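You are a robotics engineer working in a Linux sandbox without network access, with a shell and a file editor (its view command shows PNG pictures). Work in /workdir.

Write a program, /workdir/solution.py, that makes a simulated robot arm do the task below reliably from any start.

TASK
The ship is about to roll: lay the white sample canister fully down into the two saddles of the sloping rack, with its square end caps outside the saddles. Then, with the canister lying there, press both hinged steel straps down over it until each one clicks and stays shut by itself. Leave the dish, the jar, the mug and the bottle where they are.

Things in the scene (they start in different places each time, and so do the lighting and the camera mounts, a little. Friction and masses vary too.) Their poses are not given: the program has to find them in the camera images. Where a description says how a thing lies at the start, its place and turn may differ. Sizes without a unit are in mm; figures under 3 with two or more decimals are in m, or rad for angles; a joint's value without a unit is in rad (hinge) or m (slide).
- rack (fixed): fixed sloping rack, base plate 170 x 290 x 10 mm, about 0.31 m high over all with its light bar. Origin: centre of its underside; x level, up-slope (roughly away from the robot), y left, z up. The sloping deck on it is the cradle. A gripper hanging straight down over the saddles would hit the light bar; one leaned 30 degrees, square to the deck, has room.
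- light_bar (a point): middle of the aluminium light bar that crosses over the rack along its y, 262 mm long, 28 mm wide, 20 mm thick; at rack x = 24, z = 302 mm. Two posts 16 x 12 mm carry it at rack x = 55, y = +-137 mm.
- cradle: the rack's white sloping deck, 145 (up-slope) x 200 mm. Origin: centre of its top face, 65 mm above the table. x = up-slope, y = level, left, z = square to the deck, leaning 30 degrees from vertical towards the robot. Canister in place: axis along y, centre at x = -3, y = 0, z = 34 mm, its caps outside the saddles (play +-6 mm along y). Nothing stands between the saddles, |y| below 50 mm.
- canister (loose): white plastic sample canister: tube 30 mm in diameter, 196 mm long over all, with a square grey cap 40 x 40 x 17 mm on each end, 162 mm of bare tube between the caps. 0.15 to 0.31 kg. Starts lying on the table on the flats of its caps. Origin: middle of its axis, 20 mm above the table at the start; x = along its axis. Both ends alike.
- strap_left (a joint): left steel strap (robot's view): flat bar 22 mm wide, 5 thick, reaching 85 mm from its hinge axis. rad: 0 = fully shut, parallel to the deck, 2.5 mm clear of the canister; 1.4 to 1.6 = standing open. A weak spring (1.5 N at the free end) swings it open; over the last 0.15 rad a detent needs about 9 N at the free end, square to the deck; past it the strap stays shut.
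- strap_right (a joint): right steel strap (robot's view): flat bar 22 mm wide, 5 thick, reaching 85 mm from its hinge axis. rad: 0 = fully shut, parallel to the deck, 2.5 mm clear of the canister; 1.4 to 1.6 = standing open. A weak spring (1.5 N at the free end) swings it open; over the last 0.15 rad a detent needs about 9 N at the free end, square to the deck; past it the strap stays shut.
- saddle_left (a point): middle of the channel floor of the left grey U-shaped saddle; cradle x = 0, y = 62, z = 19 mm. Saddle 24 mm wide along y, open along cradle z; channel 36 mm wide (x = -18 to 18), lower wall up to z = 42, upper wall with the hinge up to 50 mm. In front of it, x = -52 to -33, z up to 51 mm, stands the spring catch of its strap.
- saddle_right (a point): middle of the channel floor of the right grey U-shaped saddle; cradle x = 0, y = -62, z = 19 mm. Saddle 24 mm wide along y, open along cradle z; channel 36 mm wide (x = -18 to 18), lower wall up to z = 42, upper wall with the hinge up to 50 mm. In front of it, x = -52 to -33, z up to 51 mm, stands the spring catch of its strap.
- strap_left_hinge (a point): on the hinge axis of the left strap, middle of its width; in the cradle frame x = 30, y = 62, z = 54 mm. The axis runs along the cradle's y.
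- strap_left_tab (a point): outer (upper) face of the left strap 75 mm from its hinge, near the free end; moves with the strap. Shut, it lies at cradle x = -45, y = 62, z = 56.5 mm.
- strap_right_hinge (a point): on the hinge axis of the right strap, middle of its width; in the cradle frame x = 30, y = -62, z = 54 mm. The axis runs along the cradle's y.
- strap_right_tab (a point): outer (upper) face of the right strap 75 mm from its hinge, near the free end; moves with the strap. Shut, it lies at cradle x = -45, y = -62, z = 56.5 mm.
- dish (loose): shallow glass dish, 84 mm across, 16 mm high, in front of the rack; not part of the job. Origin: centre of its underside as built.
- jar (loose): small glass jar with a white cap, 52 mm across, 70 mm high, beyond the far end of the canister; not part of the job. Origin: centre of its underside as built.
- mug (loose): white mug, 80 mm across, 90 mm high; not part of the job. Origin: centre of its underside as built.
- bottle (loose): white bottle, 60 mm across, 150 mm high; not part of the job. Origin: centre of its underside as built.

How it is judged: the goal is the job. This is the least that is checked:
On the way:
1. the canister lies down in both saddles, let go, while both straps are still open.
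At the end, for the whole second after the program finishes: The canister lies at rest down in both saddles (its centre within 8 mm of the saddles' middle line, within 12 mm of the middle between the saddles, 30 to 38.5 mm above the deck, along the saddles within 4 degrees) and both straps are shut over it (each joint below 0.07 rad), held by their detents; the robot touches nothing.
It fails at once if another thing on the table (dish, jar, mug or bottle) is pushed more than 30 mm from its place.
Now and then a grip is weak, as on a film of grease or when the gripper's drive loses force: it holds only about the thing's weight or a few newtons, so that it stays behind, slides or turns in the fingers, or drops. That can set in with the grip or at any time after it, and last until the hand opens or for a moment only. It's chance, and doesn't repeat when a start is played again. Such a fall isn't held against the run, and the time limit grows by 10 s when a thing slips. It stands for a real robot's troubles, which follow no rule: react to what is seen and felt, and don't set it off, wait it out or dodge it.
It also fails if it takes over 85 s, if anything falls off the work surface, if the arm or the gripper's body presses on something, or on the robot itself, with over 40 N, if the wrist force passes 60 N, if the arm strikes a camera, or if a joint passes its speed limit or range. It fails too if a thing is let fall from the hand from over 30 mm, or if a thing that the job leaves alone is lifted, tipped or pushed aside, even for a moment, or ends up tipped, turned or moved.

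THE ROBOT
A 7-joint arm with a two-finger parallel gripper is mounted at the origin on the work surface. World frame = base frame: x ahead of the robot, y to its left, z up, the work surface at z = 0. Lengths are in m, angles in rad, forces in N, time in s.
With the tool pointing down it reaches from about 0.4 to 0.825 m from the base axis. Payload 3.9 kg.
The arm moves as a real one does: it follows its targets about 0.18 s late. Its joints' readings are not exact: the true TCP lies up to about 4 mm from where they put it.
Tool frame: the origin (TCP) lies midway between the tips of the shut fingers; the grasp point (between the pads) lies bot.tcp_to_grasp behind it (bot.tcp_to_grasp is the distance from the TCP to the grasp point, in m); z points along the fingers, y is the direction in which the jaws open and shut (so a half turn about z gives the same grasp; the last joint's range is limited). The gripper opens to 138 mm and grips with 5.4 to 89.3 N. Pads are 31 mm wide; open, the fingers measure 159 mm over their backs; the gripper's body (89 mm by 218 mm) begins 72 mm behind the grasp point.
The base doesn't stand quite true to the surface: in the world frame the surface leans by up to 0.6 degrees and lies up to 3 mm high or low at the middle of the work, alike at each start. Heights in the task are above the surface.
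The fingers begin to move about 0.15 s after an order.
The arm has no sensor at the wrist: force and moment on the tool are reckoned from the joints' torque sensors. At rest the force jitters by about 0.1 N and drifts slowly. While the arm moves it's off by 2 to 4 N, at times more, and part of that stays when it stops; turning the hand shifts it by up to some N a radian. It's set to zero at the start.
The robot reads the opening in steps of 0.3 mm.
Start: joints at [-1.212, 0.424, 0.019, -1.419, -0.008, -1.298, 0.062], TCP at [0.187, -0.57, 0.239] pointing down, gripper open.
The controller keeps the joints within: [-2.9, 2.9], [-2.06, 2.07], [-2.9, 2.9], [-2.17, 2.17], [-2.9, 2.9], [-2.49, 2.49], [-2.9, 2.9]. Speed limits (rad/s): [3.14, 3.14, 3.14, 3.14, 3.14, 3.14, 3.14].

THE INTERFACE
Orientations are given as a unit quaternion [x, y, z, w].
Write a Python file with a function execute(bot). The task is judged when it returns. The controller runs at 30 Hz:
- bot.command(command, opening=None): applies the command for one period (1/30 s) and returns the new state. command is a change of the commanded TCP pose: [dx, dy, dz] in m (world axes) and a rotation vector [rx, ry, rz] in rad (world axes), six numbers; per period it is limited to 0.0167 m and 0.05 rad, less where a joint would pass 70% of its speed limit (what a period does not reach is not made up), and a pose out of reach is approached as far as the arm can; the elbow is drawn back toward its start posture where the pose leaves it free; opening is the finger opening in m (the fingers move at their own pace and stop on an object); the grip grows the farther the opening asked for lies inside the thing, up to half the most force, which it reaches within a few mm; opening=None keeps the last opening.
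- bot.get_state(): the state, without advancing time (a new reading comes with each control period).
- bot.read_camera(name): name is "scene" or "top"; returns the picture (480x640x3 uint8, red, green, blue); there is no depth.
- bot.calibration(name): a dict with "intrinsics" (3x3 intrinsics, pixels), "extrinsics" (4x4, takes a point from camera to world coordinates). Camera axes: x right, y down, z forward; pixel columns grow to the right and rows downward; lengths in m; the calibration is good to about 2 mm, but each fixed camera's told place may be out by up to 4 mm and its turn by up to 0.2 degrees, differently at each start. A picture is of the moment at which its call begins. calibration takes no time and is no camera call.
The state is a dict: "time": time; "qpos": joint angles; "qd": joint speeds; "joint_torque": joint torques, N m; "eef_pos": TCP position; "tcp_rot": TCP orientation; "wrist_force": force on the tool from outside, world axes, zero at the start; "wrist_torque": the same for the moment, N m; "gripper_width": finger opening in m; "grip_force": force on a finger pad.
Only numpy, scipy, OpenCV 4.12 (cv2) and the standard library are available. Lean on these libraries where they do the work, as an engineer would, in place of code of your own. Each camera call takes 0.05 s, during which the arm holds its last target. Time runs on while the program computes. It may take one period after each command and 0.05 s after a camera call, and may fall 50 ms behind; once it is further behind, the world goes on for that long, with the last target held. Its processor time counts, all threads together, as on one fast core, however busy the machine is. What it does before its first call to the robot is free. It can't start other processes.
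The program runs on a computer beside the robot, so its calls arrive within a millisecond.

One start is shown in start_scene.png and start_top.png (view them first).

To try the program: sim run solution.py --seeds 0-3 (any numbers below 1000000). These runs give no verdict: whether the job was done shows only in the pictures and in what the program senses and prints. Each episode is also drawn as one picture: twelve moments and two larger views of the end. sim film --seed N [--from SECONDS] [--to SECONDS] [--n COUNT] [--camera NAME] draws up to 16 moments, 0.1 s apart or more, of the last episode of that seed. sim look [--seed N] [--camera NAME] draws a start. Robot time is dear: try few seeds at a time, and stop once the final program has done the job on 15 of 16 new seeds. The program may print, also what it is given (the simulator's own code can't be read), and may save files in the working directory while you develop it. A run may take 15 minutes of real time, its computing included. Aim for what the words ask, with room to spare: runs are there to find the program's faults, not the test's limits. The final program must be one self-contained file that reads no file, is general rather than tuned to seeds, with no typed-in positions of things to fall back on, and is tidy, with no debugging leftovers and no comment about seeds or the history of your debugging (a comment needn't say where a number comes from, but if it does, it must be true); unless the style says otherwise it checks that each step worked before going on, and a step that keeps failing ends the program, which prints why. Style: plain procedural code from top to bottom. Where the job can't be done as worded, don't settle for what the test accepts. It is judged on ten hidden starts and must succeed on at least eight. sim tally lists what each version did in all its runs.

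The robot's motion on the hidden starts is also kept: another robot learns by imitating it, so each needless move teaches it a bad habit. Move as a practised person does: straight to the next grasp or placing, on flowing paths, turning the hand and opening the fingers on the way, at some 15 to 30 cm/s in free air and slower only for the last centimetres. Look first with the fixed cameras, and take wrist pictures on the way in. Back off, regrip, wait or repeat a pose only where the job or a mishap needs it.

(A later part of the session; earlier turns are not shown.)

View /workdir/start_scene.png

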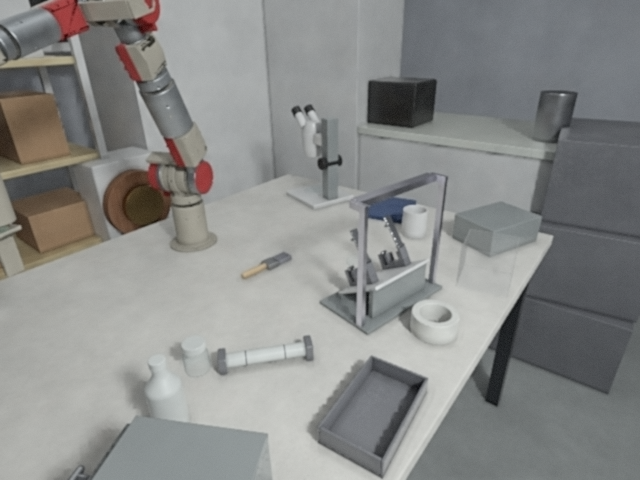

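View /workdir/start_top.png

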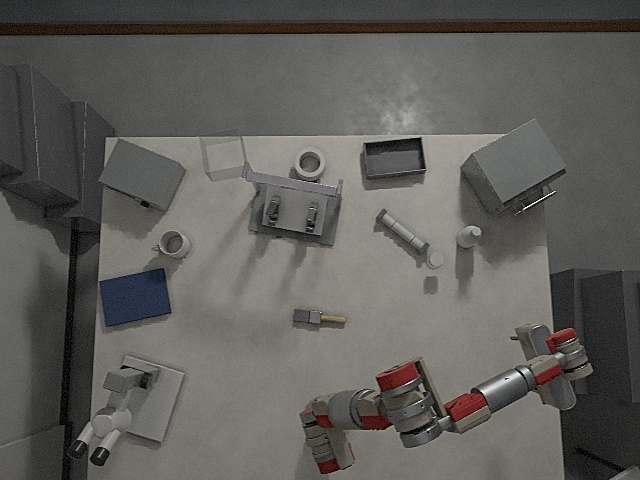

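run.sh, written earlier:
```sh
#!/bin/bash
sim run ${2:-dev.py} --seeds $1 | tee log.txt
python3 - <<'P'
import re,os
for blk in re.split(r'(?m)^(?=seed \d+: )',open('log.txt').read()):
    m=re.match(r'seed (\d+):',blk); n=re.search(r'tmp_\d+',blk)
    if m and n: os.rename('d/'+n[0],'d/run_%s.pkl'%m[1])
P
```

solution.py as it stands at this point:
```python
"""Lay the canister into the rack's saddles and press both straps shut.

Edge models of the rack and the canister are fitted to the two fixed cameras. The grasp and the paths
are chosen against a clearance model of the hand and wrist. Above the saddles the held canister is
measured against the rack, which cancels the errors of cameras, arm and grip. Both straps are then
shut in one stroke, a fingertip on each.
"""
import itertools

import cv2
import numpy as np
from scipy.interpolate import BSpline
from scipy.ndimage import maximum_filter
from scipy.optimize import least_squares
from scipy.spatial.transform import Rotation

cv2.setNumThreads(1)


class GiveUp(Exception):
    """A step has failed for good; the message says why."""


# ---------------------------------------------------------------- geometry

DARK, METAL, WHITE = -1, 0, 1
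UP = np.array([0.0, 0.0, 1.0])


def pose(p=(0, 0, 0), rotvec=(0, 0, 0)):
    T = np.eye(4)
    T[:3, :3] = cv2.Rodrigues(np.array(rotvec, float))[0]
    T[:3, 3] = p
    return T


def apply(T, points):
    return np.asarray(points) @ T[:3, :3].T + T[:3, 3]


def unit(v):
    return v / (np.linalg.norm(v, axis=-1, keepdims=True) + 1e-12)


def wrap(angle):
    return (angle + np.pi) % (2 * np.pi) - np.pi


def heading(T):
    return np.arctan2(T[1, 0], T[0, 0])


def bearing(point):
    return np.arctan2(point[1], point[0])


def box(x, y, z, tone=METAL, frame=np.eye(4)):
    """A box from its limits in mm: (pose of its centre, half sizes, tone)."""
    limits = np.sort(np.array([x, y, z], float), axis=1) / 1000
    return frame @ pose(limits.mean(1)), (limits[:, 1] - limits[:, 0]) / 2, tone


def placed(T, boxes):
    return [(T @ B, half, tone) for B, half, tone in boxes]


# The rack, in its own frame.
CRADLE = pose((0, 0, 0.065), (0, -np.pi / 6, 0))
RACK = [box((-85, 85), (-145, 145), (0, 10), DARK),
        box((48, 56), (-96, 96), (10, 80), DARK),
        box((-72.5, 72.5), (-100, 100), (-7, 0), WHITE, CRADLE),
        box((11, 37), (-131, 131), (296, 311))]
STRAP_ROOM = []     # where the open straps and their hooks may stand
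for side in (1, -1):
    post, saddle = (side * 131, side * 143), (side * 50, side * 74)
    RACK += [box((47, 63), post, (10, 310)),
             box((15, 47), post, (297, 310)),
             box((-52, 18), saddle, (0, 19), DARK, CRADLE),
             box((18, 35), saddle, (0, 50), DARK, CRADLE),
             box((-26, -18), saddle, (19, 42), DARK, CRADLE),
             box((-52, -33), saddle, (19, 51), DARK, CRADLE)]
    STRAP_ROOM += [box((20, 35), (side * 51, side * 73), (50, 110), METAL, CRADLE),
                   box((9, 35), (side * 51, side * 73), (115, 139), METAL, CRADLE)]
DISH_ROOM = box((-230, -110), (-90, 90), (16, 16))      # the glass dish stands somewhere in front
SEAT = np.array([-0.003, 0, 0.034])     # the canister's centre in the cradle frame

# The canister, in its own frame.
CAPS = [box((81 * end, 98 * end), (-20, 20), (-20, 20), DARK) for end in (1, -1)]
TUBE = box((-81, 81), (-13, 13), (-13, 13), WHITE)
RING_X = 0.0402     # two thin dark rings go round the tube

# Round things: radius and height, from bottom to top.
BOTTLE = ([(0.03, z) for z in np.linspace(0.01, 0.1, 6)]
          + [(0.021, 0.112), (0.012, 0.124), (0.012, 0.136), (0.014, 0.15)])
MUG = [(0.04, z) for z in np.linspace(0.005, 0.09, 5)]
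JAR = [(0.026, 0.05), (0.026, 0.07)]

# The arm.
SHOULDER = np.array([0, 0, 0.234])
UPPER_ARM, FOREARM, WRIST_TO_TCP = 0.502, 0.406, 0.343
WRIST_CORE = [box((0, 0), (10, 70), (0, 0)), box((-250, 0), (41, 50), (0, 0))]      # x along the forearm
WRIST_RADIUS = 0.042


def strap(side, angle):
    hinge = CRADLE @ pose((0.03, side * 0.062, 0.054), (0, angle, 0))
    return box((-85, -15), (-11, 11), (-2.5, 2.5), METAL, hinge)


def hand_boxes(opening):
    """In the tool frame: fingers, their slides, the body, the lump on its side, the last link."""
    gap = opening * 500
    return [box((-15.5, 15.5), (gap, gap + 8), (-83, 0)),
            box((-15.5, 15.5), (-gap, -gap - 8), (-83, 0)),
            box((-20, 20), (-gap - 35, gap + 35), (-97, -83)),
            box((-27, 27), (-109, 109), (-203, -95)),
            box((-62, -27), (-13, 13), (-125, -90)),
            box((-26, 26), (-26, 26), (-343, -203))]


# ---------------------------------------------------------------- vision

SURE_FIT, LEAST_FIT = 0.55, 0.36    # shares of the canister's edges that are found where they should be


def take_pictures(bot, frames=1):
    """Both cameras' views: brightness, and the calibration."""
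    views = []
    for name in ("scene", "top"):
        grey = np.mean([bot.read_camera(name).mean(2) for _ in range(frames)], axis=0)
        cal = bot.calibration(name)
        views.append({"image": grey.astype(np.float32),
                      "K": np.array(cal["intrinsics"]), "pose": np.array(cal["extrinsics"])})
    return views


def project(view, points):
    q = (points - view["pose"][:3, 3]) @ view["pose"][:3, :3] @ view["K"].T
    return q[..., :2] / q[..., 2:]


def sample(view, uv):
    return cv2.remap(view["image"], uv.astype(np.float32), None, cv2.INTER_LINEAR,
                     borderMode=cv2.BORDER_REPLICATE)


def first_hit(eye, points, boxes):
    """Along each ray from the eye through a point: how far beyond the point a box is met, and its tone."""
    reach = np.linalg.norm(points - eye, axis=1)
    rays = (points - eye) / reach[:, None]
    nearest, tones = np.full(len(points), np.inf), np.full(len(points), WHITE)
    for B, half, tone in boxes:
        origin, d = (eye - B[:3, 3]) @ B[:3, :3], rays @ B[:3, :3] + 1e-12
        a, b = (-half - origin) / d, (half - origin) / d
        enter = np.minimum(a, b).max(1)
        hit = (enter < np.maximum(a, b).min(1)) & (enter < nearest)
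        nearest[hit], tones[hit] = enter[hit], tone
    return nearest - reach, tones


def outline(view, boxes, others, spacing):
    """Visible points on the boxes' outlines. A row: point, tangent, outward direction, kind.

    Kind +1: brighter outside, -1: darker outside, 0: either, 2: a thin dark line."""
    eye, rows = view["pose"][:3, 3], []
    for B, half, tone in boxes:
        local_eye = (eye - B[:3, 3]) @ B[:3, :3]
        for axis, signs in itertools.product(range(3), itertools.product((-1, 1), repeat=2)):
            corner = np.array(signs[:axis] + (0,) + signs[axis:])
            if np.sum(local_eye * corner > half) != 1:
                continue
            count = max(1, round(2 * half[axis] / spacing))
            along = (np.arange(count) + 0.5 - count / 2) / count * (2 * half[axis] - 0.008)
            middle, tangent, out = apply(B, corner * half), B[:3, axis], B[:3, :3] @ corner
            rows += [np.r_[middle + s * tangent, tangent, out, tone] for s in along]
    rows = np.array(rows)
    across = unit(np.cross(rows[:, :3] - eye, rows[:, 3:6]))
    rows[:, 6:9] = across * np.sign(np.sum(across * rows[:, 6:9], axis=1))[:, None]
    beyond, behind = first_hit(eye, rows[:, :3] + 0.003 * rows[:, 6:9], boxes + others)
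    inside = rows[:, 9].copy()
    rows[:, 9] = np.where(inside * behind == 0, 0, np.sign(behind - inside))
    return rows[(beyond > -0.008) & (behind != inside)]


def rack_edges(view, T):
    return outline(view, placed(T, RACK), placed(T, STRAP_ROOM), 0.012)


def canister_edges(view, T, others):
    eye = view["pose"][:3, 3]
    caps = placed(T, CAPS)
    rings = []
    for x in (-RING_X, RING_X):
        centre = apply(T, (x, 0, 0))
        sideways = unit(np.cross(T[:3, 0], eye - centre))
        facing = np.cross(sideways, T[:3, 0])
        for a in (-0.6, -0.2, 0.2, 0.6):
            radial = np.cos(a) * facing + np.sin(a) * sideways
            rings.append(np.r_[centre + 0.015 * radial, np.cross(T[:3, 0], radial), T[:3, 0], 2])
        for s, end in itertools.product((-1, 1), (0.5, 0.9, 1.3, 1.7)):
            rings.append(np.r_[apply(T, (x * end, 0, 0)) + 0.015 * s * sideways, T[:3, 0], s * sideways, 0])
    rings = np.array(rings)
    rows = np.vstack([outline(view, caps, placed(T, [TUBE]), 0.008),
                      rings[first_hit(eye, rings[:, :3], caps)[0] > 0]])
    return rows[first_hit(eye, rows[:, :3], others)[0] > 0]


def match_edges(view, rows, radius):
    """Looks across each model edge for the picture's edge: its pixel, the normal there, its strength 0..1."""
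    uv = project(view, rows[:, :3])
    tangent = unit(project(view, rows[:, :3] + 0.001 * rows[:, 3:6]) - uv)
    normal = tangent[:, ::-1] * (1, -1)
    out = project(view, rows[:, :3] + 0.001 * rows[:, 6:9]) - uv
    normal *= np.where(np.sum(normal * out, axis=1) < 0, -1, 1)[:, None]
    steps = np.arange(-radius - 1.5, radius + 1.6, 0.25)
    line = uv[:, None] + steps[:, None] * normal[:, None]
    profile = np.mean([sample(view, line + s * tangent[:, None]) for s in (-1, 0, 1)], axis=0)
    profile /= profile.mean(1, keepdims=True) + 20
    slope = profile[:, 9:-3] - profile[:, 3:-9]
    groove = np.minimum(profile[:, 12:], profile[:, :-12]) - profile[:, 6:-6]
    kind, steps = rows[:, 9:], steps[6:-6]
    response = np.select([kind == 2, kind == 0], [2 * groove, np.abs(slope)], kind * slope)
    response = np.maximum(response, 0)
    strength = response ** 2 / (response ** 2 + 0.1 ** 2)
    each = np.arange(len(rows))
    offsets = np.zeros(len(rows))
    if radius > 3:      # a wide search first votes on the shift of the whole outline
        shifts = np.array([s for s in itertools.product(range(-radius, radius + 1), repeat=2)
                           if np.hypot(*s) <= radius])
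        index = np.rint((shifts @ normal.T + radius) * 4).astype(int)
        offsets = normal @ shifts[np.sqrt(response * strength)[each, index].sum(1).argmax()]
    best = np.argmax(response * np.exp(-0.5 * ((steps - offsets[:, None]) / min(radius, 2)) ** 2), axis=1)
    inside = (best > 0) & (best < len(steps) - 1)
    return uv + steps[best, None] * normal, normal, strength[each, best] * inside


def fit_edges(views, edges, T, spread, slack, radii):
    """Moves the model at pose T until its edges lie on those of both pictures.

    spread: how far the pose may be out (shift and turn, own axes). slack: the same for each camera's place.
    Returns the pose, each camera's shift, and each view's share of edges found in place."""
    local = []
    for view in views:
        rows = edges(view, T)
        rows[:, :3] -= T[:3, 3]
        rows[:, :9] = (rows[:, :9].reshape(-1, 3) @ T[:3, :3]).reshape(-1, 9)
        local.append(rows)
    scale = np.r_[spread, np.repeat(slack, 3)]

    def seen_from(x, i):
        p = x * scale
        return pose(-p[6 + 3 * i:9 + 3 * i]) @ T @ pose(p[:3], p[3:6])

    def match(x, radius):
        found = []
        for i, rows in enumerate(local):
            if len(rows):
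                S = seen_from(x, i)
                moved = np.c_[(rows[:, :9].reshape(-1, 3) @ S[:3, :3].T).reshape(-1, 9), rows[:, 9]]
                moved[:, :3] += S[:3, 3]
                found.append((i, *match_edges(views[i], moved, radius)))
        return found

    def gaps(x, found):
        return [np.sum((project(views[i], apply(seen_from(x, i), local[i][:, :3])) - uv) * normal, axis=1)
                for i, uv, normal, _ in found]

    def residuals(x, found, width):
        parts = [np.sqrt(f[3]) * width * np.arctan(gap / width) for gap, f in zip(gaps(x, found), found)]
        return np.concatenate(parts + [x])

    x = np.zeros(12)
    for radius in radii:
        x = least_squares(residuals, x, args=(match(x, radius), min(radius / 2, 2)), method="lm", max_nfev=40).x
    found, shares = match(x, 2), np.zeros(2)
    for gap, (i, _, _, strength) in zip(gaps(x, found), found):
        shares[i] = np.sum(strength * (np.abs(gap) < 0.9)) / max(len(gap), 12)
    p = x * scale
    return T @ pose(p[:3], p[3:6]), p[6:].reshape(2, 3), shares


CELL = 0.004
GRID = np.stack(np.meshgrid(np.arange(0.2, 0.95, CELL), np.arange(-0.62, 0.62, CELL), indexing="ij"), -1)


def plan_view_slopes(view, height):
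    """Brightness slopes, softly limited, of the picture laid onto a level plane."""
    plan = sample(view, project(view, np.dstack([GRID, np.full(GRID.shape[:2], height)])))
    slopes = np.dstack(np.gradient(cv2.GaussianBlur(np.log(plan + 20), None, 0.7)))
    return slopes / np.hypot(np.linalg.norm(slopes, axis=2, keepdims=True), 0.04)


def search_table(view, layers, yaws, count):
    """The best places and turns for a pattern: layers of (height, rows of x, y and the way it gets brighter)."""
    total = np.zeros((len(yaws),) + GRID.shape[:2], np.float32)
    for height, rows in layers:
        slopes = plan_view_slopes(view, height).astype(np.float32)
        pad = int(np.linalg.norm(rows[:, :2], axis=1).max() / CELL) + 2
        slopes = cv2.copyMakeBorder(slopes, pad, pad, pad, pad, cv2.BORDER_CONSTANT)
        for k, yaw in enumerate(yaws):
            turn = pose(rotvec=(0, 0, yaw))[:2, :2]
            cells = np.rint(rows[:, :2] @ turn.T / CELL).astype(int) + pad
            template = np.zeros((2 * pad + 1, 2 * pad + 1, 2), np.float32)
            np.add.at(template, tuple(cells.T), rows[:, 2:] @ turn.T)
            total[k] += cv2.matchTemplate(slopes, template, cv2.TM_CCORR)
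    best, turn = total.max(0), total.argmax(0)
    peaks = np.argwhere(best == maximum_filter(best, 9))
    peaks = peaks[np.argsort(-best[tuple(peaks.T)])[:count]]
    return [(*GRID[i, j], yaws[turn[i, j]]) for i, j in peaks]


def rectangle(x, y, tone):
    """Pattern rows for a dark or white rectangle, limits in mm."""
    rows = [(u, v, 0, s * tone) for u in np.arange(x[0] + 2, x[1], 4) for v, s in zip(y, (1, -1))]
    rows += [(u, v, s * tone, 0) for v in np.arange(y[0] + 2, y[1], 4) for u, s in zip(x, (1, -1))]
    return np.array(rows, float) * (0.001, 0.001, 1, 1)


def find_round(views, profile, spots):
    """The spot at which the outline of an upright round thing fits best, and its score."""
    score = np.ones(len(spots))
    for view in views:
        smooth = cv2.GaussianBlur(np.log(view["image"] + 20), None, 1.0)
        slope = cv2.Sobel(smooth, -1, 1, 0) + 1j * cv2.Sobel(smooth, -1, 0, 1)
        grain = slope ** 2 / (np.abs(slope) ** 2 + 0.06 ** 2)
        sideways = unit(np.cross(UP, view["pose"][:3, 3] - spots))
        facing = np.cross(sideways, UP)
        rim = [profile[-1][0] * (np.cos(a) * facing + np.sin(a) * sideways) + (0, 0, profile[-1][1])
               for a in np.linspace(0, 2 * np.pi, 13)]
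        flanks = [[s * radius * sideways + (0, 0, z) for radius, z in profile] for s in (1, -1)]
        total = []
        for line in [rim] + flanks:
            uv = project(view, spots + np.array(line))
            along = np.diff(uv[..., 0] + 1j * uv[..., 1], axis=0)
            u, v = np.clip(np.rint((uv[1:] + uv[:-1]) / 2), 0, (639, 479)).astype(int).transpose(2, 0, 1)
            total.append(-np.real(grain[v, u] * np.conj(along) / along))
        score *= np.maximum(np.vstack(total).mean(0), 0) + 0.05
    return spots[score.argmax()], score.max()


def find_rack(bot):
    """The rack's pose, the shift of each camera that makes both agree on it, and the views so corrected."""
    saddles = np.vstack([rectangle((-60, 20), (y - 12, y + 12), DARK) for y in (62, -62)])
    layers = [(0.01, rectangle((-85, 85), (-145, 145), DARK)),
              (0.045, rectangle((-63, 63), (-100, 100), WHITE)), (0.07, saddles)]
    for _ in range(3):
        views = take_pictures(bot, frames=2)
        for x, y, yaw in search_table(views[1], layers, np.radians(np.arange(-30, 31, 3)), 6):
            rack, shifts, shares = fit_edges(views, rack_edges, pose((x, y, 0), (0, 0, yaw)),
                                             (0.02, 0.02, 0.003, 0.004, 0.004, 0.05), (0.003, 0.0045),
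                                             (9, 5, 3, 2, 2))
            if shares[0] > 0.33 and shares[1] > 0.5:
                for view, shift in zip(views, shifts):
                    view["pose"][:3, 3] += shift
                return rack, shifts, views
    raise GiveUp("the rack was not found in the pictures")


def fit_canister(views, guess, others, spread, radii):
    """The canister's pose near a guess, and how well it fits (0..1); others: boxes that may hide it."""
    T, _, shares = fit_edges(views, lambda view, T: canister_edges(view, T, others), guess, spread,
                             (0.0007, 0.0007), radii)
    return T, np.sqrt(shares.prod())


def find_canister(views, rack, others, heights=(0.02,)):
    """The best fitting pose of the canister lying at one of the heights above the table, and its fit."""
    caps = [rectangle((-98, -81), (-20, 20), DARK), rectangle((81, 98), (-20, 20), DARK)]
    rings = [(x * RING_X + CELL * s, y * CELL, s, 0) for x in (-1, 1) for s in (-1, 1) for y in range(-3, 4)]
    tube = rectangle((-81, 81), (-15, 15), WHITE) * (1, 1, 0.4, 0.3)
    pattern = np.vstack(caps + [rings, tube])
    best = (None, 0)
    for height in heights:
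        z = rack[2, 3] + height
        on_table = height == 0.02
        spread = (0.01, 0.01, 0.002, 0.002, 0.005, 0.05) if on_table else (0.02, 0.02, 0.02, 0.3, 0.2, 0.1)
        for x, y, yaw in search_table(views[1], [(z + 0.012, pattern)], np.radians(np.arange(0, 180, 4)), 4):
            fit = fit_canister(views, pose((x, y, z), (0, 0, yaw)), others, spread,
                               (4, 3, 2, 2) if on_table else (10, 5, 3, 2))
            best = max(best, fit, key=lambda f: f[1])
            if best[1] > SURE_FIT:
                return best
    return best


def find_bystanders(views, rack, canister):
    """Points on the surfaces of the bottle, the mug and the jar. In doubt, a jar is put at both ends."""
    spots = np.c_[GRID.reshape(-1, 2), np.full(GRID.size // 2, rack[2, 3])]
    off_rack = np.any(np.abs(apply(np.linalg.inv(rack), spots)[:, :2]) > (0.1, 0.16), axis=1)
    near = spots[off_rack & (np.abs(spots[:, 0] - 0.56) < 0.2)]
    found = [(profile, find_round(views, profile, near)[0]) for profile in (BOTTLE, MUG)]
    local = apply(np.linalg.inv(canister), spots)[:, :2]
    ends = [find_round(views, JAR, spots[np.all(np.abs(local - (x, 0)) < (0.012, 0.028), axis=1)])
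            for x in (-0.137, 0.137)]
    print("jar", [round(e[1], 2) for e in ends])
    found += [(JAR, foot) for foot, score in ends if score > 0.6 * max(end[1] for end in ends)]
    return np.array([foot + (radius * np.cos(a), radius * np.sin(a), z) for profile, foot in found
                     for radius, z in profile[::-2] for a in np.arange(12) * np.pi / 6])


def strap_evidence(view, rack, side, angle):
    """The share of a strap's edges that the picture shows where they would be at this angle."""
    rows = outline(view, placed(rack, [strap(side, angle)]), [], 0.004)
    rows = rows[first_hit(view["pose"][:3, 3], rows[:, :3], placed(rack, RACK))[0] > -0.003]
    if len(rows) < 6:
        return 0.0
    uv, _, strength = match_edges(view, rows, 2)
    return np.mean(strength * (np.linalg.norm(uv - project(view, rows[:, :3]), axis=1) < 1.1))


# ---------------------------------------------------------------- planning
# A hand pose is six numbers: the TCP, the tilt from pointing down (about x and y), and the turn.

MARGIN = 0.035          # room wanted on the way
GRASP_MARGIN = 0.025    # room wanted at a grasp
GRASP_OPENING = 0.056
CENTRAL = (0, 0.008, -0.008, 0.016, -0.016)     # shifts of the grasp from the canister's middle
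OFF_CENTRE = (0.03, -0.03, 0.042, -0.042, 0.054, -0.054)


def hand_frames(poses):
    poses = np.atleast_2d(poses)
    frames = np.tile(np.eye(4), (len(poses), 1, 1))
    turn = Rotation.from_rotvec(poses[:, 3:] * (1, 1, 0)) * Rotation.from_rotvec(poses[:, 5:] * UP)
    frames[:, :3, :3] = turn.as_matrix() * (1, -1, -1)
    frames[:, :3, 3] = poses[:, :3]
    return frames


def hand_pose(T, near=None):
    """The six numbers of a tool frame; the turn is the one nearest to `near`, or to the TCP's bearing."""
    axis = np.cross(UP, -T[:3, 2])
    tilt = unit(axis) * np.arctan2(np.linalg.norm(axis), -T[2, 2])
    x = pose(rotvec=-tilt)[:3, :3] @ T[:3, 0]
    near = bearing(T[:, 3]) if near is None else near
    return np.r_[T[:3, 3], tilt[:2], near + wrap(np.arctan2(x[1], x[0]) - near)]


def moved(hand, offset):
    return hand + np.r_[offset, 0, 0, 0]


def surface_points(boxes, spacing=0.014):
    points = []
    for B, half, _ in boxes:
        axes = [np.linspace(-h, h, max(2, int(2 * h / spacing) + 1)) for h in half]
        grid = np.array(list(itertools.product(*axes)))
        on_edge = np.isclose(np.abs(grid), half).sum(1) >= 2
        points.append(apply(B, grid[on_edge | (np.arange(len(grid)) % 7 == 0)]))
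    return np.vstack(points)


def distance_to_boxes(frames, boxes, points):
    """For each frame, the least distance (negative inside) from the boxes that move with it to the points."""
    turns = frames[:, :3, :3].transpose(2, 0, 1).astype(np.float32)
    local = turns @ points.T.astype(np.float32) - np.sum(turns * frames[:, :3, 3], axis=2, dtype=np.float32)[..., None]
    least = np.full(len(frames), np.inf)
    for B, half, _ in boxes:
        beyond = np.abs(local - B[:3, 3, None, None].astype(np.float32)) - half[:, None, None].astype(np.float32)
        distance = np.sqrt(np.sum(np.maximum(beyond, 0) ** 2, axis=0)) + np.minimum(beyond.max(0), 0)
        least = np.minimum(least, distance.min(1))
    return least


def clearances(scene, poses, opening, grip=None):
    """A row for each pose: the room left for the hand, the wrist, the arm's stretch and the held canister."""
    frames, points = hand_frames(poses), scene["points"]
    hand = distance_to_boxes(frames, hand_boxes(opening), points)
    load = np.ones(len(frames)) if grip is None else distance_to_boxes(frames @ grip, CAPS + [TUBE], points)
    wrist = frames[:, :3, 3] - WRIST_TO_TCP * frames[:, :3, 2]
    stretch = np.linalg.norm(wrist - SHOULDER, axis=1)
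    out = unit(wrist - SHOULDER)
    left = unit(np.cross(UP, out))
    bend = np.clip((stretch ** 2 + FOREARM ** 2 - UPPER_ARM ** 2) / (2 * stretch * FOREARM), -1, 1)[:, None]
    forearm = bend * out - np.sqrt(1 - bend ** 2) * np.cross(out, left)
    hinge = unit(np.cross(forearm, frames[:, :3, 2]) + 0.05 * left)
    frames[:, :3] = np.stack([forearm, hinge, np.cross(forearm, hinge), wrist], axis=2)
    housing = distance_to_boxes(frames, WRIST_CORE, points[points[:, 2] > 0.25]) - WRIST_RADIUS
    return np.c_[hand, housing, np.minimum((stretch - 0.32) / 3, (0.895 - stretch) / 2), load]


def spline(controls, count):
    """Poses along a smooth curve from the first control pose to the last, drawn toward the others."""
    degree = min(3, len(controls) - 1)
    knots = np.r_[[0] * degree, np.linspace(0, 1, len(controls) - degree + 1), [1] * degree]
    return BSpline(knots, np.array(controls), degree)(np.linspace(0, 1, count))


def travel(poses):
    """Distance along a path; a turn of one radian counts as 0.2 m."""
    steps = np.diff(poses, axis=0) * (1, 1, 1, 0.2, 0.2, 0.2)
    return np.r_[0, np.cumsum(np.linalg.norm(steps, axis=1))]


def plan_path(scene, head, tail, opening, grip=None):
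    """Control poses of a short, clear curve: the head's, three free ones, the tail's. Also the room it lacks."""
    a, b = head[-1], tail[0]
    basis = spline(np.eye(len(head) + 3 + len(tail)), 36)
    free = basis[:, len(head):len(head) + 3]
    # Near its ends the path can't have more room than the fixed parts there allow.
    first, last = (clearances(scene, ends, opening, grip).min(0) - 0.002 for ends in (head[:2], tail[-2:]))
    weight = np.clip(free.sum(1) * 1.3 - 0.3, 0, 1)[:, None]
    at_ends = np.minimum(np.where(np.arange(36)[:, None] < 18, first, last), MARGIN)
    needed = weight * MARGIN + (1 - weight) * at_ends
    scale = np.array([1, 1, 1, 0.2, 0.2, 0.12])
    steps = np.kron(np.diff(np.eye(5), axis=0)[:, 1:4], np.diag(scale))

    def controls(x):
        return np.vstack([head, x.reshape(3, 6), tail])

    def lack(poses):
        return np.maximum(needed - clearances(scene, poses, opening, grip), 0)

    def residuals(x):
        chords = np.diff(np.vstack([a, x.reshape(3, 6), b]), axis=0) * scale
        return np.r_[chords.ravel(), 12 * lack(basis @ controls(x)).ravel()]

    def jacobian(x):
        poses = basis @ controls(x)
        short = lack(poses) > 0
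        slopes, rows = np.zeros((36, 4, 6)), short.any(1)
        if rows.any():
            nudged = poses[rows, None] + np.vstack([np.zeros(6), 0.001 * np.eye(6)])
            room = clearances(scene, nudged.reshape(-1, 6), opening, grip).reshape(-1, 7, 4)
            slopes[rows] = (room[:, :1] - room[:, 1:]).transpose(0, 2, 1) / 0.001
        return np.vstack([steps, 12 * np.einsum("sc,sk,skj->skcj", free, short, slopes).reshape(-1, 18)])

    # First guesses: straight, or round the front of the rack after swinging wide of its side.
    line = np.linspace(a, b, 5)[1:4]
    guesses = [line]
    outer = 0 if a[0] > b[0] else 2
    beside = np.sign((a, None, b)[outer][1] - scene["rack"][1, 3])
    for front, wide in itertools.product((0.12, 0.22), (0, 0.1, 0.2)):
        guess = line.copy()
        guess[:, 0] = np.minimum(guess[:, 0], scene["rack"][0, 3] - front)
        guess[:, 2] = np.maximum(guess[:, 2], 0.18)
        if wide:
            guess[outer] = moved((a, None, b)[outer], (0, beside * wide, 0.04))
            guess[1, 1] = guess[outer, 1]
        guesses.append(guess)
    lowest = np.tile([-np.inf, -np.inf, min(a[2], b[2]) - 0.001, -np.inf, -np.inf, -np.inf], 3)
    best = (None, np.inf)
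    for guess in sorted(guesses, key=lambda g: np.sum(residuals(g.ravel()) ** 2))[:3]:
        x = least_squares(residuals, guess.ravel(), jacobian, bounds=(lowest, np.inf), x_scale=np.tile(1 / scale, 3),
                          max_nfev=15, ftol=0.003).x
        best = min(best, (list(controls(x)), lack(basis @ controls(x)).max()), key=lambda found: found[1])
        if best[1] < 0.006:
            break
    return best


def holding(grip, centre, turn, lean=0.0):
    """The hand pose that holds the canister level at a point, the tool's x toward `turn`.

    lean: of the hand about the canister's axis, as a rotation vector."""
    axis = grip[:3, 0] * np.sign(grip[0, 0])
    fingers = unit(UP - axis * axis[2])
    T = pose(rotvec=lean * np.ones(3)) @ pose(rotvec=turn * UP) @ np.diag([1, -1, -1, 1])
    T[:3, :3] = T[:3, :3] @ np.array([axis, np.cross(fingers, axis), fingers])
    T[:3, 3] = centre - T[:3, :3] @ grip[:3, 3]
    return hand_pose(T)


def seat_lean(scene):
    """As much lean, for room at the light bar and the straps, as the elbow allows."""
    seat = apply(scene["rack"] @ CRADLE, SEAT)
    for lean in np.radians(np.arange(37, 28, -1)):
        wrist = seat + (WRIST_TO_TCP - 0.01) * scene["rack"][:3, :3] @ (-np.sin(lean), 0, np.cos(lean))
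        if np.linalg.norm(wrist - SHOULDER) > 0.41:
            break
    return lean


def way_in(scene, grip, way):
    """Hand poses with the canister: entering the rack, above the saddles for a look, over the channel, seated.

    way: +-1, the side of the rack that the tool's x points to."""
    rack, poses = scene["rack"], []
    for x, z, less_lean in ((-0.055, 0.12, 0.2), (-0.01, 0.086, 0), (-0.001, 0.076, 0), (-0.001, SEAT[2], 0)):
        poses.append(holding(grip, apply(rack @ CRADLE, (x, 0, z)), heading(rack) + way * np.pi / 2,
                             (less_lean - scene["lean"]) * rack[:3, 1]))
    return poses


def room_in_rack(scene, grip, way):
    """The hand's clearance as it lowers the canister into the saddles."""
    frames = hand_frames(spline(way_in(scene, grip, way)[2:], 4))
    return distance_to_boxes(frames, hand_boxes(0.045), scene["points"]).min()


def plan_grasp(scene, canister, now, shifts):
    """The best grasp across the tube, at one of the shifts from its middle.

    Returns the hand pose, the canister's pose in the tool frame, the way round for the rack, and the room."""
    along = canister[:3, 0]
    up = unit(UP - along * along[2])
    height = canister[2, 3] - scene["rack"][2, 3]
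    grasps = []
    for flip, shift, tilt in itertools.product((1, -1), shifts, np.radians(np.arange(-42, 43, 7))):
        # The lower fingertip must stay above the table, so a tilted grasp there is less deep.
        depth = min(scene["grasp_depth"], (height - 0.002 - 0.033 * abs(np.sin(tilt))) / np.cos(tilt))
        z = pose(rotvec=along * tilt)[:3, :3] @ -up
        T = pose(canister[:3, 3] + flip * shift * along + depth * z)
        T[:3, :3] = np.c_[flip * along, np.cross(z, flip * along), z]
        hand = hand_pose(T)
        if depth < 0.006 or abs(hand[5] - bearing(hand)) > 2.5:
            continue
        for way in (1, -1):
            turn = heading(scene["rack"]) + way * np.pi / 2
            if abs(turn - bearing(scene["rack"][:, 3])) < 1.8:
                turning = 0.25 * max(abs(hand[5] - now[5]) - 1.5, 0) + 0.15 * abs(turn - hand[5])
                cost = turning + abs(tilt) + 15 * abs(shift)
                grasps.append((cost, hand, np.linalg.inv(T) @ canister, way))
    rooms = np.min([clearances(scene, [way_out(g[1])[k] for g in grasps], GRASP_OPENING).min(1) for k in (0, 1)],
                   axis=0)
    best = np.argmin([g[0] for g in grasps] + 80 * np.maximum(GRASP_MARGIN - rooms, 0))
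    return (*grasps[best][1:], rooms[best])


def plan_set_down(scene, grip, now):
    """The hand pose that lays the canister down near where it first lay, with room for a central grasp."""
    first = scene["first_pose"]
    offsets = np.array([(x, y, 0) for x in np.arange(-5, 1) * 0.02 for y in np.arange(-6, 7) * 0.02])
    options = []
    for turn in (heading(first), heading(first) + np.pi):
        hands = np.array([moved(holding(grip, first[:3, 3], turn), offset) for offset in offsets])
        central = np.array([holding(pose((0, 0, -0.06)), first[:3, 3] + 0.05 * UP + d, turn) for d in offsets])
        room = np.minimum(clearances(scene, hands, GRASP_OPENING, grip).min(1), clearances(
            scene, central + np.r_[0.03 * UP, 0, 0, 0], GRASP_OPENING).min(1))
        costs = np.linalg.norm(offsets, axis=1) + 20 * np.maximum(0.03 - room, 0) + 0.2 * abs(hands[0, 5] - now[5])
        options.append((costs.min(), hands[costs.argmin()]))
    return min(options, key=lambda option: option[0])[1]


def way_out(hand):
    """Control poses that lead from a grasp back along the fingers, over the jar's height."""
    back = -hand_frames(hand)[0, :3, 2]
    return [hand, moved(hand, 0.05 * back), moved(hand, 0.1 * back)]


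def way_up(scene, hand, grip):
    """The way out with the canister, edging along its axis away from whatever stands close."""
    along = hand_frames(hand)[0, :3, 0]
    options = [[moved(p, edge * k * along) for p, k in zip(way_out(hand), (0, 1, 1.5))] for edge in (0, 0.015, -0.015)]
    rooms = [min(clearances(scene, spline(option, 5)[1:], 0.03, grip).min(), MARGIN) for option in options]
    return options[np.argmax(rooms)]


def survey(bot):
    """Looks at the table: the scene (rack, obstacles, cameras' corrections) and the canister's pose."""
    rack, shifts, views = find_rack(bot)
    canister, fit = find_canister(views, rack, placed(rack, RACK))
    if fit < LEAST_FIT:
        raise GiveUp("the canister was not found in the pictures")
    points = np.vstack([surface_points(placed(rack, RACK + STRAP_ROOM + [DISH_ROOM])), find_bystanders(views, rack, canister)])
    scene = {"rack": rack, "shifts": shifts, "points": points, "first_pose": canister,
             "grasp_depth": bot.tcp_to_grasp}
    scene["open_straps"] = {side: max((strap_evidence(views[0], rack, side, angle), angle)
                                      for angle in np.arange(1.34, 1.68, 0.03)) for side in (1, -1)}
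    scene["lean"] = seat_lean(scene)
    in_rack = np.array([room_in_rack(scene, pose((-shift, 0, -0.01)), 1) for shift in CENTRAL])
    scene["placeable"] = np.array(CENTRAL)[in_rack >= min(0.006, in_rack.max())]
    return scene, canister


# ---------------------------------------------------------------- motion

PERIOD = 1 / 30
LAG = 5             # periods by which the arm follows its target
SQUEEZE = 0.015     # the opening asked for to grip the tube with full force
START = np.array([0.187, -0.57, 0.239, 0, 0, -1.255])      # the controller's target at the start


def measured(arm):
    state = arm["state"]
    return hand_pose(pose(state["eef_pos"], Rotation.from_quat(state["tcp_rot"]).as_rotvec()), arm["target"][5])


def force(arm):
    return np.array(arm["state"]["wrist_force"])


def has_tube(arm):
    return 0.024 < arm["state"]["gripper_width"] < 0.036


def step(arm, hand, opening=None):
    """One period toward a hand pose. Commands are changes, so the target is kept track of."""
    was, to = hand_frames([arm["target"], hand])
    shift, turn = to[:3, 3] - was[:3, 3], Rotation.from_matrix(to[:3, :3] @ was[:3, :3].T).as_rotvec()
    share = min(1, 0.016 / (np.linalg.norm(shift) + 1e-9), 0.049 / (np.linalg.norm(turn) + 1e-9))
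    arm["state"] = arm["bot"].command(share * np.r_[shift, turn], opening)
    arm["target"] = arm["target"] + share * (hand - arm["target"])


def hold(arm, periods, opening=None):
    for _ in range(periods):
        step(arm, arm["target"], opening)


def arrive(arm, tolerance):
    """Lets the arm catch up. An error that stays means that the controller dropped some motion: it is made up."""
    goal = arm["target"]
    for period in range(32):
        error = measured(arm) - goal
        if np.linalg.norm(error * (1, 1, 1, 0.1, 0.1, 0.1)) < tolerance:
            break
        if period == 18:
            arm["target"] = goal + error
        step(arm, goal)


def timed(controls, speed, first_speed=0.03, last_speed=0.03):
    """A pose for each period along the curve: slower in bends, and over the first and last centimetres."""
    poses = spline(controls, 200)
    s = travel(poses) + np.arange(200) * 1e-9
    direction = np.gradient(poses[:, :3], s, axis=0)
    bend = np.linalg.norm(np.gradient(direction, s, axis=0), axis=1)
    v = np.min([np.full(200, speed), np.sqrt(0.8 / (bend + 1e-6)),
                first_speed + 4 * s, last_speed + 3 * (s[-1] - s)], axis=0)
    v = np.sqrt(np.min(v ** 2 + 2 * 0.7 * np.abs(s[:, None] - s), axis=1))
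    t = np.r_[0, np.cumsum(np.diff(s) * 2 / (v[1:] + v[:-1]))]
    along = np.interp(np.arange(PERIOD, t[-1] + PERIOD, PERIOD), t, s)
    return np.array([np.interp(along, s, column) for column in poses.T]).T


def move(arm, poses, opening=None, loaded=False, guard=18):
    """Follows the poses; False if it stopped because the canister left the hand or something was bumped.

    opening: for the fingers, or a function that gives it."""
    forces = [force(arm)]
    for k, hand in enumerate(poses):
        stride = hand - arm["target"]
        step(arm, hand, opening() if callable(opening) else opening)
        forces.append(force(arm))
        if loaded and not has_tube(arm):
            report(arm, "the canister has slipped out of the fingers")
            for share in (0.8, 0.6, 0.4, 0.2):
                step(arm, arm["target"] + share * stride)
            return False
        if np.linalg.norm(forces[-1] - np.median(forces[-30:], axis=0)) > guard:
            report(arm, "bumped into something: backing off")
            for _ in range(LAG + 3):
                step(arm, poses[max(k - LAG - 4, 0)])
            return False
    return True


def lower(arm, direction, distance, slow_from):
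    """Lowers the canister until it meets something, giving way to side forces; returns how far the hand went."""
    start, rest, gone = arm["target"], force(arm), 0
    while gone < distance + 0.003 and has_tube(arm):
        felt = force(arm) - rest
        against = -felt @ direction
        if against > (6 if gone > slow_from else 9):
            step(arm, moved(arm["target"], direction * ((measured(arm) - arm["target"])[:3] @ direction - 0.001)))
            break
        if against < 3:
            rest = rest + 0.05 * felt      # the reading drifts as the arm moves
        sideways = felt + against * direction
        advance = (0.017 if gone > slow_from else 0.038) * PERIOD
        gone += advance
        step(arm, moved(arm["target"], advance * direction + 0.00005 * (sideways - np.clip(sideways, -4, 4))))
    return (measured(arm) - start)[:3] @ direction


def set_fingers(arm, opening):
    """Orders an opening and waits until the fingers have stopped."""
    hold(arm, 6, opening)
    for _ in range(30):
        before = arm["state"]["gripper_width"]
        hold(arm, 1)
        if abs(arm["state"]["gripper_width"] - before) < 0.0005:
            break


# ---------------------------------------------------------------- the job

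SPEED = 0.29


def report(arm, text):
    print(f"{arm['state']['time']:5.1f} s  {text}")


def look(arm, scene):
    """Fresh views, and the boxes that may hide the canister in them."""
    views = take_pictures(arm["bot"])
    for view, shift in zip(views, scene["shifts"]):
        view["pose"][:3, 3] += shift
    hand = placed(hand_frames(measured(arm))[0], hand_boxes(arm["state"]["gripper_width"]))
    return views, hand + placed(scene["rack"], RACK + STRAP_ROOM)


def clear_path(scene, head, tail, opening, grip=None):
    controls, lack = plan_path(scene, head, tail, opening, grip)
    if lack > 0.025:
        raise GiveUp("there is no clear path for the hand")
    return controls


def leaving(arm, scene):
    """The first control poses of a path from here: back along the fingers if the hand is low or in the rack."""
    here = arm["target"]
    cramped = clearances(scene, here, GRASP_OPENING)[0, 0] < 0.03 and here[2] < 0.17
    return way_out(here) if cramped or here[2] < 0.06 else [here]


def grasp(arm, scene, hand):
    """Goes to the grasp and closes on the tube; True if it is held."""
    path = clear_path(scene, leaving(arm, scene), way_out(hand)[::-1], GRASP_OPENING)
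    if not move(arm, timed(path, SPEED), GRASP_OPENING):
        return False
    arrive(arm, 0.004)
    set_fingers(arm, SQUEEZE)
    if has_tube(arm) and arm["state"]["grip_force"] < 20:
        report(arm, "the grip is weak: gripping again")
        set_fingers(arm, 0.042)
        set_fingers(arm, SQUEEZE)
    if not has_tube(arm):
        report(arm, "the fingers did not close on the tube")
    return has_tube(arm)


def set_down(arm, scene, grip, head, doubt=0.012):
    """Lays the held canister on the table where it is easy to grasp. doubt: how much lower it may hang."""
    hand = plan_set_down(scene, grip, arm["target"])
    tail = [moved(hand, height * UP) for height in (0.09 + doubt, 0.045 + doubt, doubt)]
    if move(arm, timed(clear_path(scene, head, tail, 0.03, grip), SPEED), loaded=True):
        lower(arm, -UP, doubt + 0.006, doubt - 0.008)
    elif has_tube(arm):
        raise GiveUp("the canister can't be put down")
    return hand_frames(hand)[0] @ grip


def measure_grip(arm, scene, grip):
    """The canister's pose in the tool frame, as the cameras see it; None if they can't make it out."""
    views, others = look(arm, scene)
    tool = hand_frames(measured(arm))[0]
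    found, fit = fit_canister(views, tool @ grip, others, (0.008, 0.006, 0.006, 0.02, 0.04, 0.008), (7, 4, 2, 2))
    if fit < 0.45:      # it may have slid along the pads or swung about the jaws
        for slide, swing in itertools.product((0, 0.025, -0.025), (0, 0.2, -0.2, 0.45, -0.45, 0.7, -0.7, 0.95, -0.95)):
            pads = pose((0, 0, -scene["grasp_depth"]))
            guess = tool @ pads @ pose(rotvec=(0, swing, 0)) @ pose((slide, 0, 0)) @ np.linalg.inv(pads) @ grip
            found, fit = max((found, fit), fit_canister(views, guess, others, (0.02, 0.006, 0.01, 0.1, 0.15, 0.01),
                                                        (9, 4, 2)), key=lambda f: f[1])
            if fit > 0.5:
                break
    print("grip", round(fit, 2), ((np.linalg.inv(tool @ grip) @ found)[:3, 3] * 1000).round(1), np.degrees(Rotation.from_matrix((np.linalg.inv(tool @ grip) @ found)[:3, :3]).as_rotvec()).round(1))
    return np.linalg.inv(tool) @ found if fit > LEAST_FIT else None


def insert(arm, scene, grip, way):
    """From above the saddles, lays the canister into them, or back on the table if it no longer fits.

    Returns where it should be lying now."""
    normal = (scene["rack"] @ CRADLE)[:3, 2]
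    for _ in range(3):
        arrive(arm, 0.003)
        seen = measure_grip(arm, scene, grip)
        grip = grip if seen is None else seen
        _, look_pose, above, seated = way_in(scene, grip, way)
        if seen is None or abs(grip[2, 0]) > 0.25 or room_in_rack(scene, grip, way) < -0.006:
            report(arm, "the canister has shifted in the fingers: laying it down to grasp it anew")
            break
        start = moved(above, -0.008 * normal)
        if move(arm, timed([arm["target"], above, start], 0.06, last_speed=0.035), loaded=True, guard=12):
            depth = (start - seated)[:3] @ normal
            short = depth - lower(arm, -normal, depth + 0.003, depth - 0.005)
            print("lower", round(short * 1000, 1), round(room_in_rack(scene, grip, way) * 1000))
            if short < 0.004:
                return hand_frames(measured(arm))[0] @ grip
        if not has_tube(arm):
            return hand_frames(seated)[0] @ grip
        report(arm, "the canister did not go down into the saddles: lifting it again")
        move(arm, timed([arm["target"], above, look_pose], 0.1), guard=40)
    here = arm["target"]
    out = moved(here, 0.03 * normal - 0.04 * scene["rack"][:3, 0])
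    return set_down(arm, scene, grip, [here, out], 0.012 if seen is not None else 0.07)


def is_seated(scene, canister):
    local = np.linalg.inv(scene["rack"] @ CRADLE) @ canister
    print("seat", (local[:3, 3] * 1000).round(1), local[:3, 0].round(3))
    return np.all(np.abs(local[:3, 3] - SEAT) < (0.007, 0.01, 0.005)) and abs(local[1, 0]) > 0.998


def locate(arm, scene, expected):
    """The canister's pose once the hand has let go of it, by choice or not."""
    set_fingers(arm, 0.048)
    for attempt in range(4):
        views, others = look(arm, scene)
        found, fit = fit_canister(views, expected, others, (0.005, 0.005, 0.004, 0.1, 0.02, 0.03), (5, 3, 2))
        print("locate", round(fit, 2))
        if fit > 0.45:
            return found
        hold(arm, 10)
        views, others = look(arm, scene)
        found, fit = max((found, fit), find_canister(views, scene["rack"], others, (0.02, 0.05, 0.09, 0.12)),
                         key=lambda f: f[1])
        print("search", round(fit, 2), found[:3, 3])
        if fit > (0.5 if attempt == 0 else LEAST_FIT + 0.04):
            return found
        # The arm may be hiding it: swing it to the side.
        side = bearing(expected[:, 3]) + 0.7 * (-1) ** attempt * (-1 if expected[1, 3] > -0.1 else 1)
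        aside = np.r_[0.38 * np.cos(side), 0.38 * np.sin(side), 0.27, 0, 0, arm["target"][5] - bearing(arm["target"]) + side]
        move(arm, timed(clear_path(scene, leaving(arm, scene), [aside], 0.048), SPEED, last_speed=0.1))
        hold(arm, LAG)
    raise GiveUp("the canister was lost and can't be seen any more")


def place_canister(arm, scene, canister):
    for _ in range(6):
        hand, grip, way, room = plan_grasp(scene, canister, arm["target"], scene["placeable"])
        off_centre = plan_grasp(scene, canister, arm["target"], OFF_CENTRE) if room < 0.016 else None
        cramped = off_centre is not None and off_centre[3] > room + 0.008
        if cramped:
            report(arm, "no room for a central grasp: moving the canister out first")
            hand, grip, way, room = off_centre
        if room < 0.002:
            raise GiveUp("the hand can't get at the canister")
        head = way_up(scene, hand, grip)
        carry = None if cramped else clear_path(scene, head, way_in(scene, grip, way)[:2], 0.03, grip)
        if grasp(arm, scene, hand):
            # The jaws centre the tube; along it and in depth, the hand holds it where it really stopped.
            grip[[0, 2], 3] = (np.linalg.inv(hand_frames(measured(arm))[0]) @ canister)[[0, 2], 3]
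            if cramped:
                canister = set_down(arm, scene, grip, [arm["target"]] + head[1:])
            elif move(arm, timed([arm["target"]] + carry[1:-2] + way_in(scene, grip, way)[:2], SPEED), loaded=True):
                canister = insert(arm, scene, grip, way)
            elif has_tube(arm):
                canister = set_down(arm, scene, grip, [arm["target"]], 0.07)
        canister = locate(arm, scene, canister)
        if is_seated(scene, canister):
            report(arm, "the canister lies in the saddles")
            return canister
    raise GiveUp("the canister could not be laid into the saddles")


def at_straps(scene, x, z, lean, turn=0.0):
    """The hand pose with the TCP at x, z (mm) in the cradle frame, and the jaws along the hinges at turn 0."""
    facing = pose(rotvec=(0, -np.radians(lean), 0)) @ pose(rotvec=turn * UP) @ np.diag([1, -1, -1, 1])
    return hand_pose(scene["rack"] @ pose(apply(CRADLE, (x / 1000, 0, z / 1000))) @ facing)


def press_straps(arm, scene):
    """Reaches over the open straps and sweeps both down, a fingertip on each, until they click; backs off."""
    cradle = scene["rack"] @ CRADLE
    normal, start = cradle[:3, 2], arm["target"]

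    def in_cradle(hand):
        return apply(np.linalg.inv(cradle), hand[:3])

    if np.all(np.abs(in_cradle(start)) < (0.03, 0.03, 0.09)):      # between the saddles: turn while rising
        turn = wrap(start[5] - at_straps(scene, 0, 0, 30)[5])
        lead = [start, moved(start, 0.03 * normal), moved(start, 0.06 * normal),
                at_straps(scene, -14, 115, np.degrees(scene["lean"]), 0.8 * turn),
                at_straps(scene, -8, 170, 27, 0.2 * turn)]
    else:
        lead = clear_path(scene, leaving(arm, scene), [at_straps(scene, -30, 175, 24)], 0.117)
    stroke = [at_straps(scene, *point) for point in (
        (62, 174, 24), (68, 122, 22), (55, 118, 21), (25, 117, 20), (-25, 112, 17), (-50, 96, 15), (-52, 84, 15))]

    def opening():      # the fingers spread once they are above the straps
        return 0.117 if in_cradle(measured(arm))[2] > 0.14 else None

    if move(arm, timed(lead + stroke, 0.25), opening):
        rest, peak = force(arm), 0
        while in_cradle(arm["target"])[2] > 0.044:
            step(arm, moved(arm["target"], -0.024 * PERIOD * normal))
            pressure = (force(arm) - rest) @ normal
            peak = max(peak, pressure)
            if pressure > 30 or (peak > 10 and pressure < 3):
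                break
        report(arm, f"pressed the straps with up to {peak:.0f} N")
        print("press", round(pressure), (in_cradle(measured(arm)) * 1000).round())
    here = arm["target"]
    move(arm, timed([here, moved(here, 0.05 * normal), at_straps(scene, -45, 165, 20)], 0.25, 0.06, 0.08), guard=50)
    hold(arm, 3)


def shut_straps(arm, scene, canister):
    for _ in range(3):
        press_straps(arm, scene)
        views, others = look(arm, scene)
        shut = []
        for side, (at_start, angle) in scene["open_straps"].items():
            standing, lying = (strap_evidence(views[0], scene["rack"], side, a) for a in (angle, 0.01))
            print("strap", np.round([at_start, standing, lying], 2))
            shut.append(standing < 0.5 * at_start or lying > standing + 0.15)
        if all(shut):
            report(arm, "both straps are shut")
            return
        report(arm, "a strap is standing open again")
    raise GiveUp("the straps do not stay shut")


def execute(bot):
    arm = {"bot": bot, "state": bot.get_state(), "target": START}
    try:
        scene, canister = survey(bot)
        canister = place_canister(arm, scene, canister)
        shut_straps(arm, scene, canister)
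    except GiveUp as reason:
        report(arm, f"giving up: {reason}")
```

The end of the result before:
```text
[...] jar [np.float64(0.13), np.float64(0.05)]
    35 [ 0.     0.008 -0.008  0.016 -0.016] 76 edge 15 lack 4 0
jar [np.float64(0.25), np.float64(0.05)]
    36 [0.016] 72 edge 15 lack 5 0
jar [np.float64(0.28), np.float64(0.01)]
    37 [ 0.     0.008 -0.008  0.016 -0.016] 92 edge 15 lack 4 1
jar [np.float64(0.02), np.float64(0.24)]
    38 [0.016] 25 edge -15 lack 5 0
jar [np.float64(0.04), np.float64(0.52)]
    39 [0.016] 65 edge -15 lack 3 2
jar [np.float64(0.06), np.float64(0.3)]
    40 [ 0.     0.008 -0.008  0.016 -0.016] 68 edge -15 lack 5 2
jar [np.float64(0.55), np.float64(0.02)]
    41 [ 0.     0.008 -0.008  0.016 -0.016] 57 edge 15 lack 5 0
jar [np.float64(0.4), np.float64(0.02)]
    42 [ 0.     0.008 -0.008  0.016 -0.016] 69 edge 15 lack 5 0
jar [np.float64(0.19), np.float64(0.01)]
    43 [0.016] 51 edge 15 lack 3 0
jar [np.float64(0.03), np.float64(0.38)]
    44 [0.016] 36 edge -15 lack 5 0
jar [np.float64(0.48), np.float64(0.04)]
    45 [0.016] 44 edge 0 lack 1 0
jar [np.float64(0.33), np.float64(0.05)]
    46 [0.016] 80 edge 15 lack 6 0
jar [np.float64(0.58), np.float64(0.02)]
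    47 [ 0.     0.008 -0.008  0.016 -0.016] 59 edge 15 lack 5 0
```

```bash
cd /workdir; sed -i 's/if score > 0.6 \* max(end\[1\] for end in ends)\]/if score > 0.7 * max(end[1] for end in ends) - 0.04]/; /print("jar"/d' solution.py; ./run.sh 2,3,6,45
```

```text
seed 2: ran (17.77 s, 1.37 s of it while the program computed)
  peaks (forces smoothed over 0.04 s; joint_speed as a share of its limit): {'wrist_N': 24.07, 'joint_speed': 0.52}
  printed:
    grip 0.59 [-6.  -1.3  1.2] [0.  1.2 0.2]
    lower 0.8 5
    locate 0.6
    seat [-2.6  0.1 34.9] [ 0.005 -1.    -0.002]
     11.0 s  the canister lies in the saddles
     15.5 s  pressed the straps with up to 26 N
    press 3 [-54.   1.  62.]
    strap [0.46 0.11 0.54]
    strap [0.7  0.06 0.38]
     16.4 s  both straps are shut
    tmp_127579297
seed 3: ran (9.31 s, 1.21 s of it while the program computed)
  peaks (forces smoothed over 0.04 s; joint_speed as a share of its limit): {'wrist_N': 34.26, 'joint_speed': 0.65}
  printed:
      0.0 s  no room for a central grasp: moving the canister out first
      7.7 s  bumped into something: backing off
      8.0 s  giving up: the canister can't be put down
    tmp_126982350
seed 6: ran (36.46 s, 6.92 s of it while the program computed)
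  peaks (forces smoothed over 0.04 s; joint_speed as a share of its limit): {'wrist_N': 22.11, 'joint_speed': 0.68}
  printed:
    grip 0.48 [-5.1 -4.3 -0.2] [ 0.1  1.  -0.2]
    lower -0.7 -2
    locate 0.45
    search 0.51 [0.46681909 0.19138973 0.08598444]
    seat [-10.4  -0.6  33. ] [-0.038  0.997  0.06 ]
    grip 0.45 [-0.8  1.9  0.1] [ 2.6 -2.4 -0.2]
    lower 4.4 2
     24.9 s  the canister did not go down into the saddles: lifting it again
    grip 0.41 [ 0.6  1.4 -0.7] [ 2.6  0.4 -0.2]
    lower 3.9 4
    locate 0.53
    seat [-3.5  0.6 33.9] [0.003 1.    0.02 ]
     29.6 s  the canister lies in the saddles
     34.2 s  pressed the straps with up to 26 N
    press 1 [-53.   2.  61.]
    strap [0.55 0.08 0.46]
    strap [0.57 0.1  0.48]
     35.1 s  both straps are shut
    tmp_125429755
seed 45: ran (18.03 s, 1.27 s of it while the program computed)
  peaks (forces smoothed over 0.04 s; joint_speed as a share of its limit): {'wrist_N': 22.68, 'joint_speed': 0.67}
  printed:
    grip 0.5 [ 2.  -0.7 -0.4] [-0.1  0.  -0.1]
    lower -0.8 6
    locate 0.51
    seat [-4.2  0.4 30.2] [0.015 1.    0.011]
     11.2 s  the canister lies in the saddles
     15.7 s  pressed the straps with up to 26 N
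    press 2 [-55.   2.  59.]
    strap [0.62 0.02 0.45]
    strap [0.54 0.03 0.6 ]
     16.6 s  both straps are shut
    tmp_128430170
seed 2 drawn, picture: /workdir/pics/film_68_2.png
seed 3 drawn, picture: /workdir/pics/film_68_3.png
seed 6 drawn, picture: /workdir/pics/film_68_6.png
seed 45 drawn, picture: /workdir/pics/film_68_45.png
4 run
```

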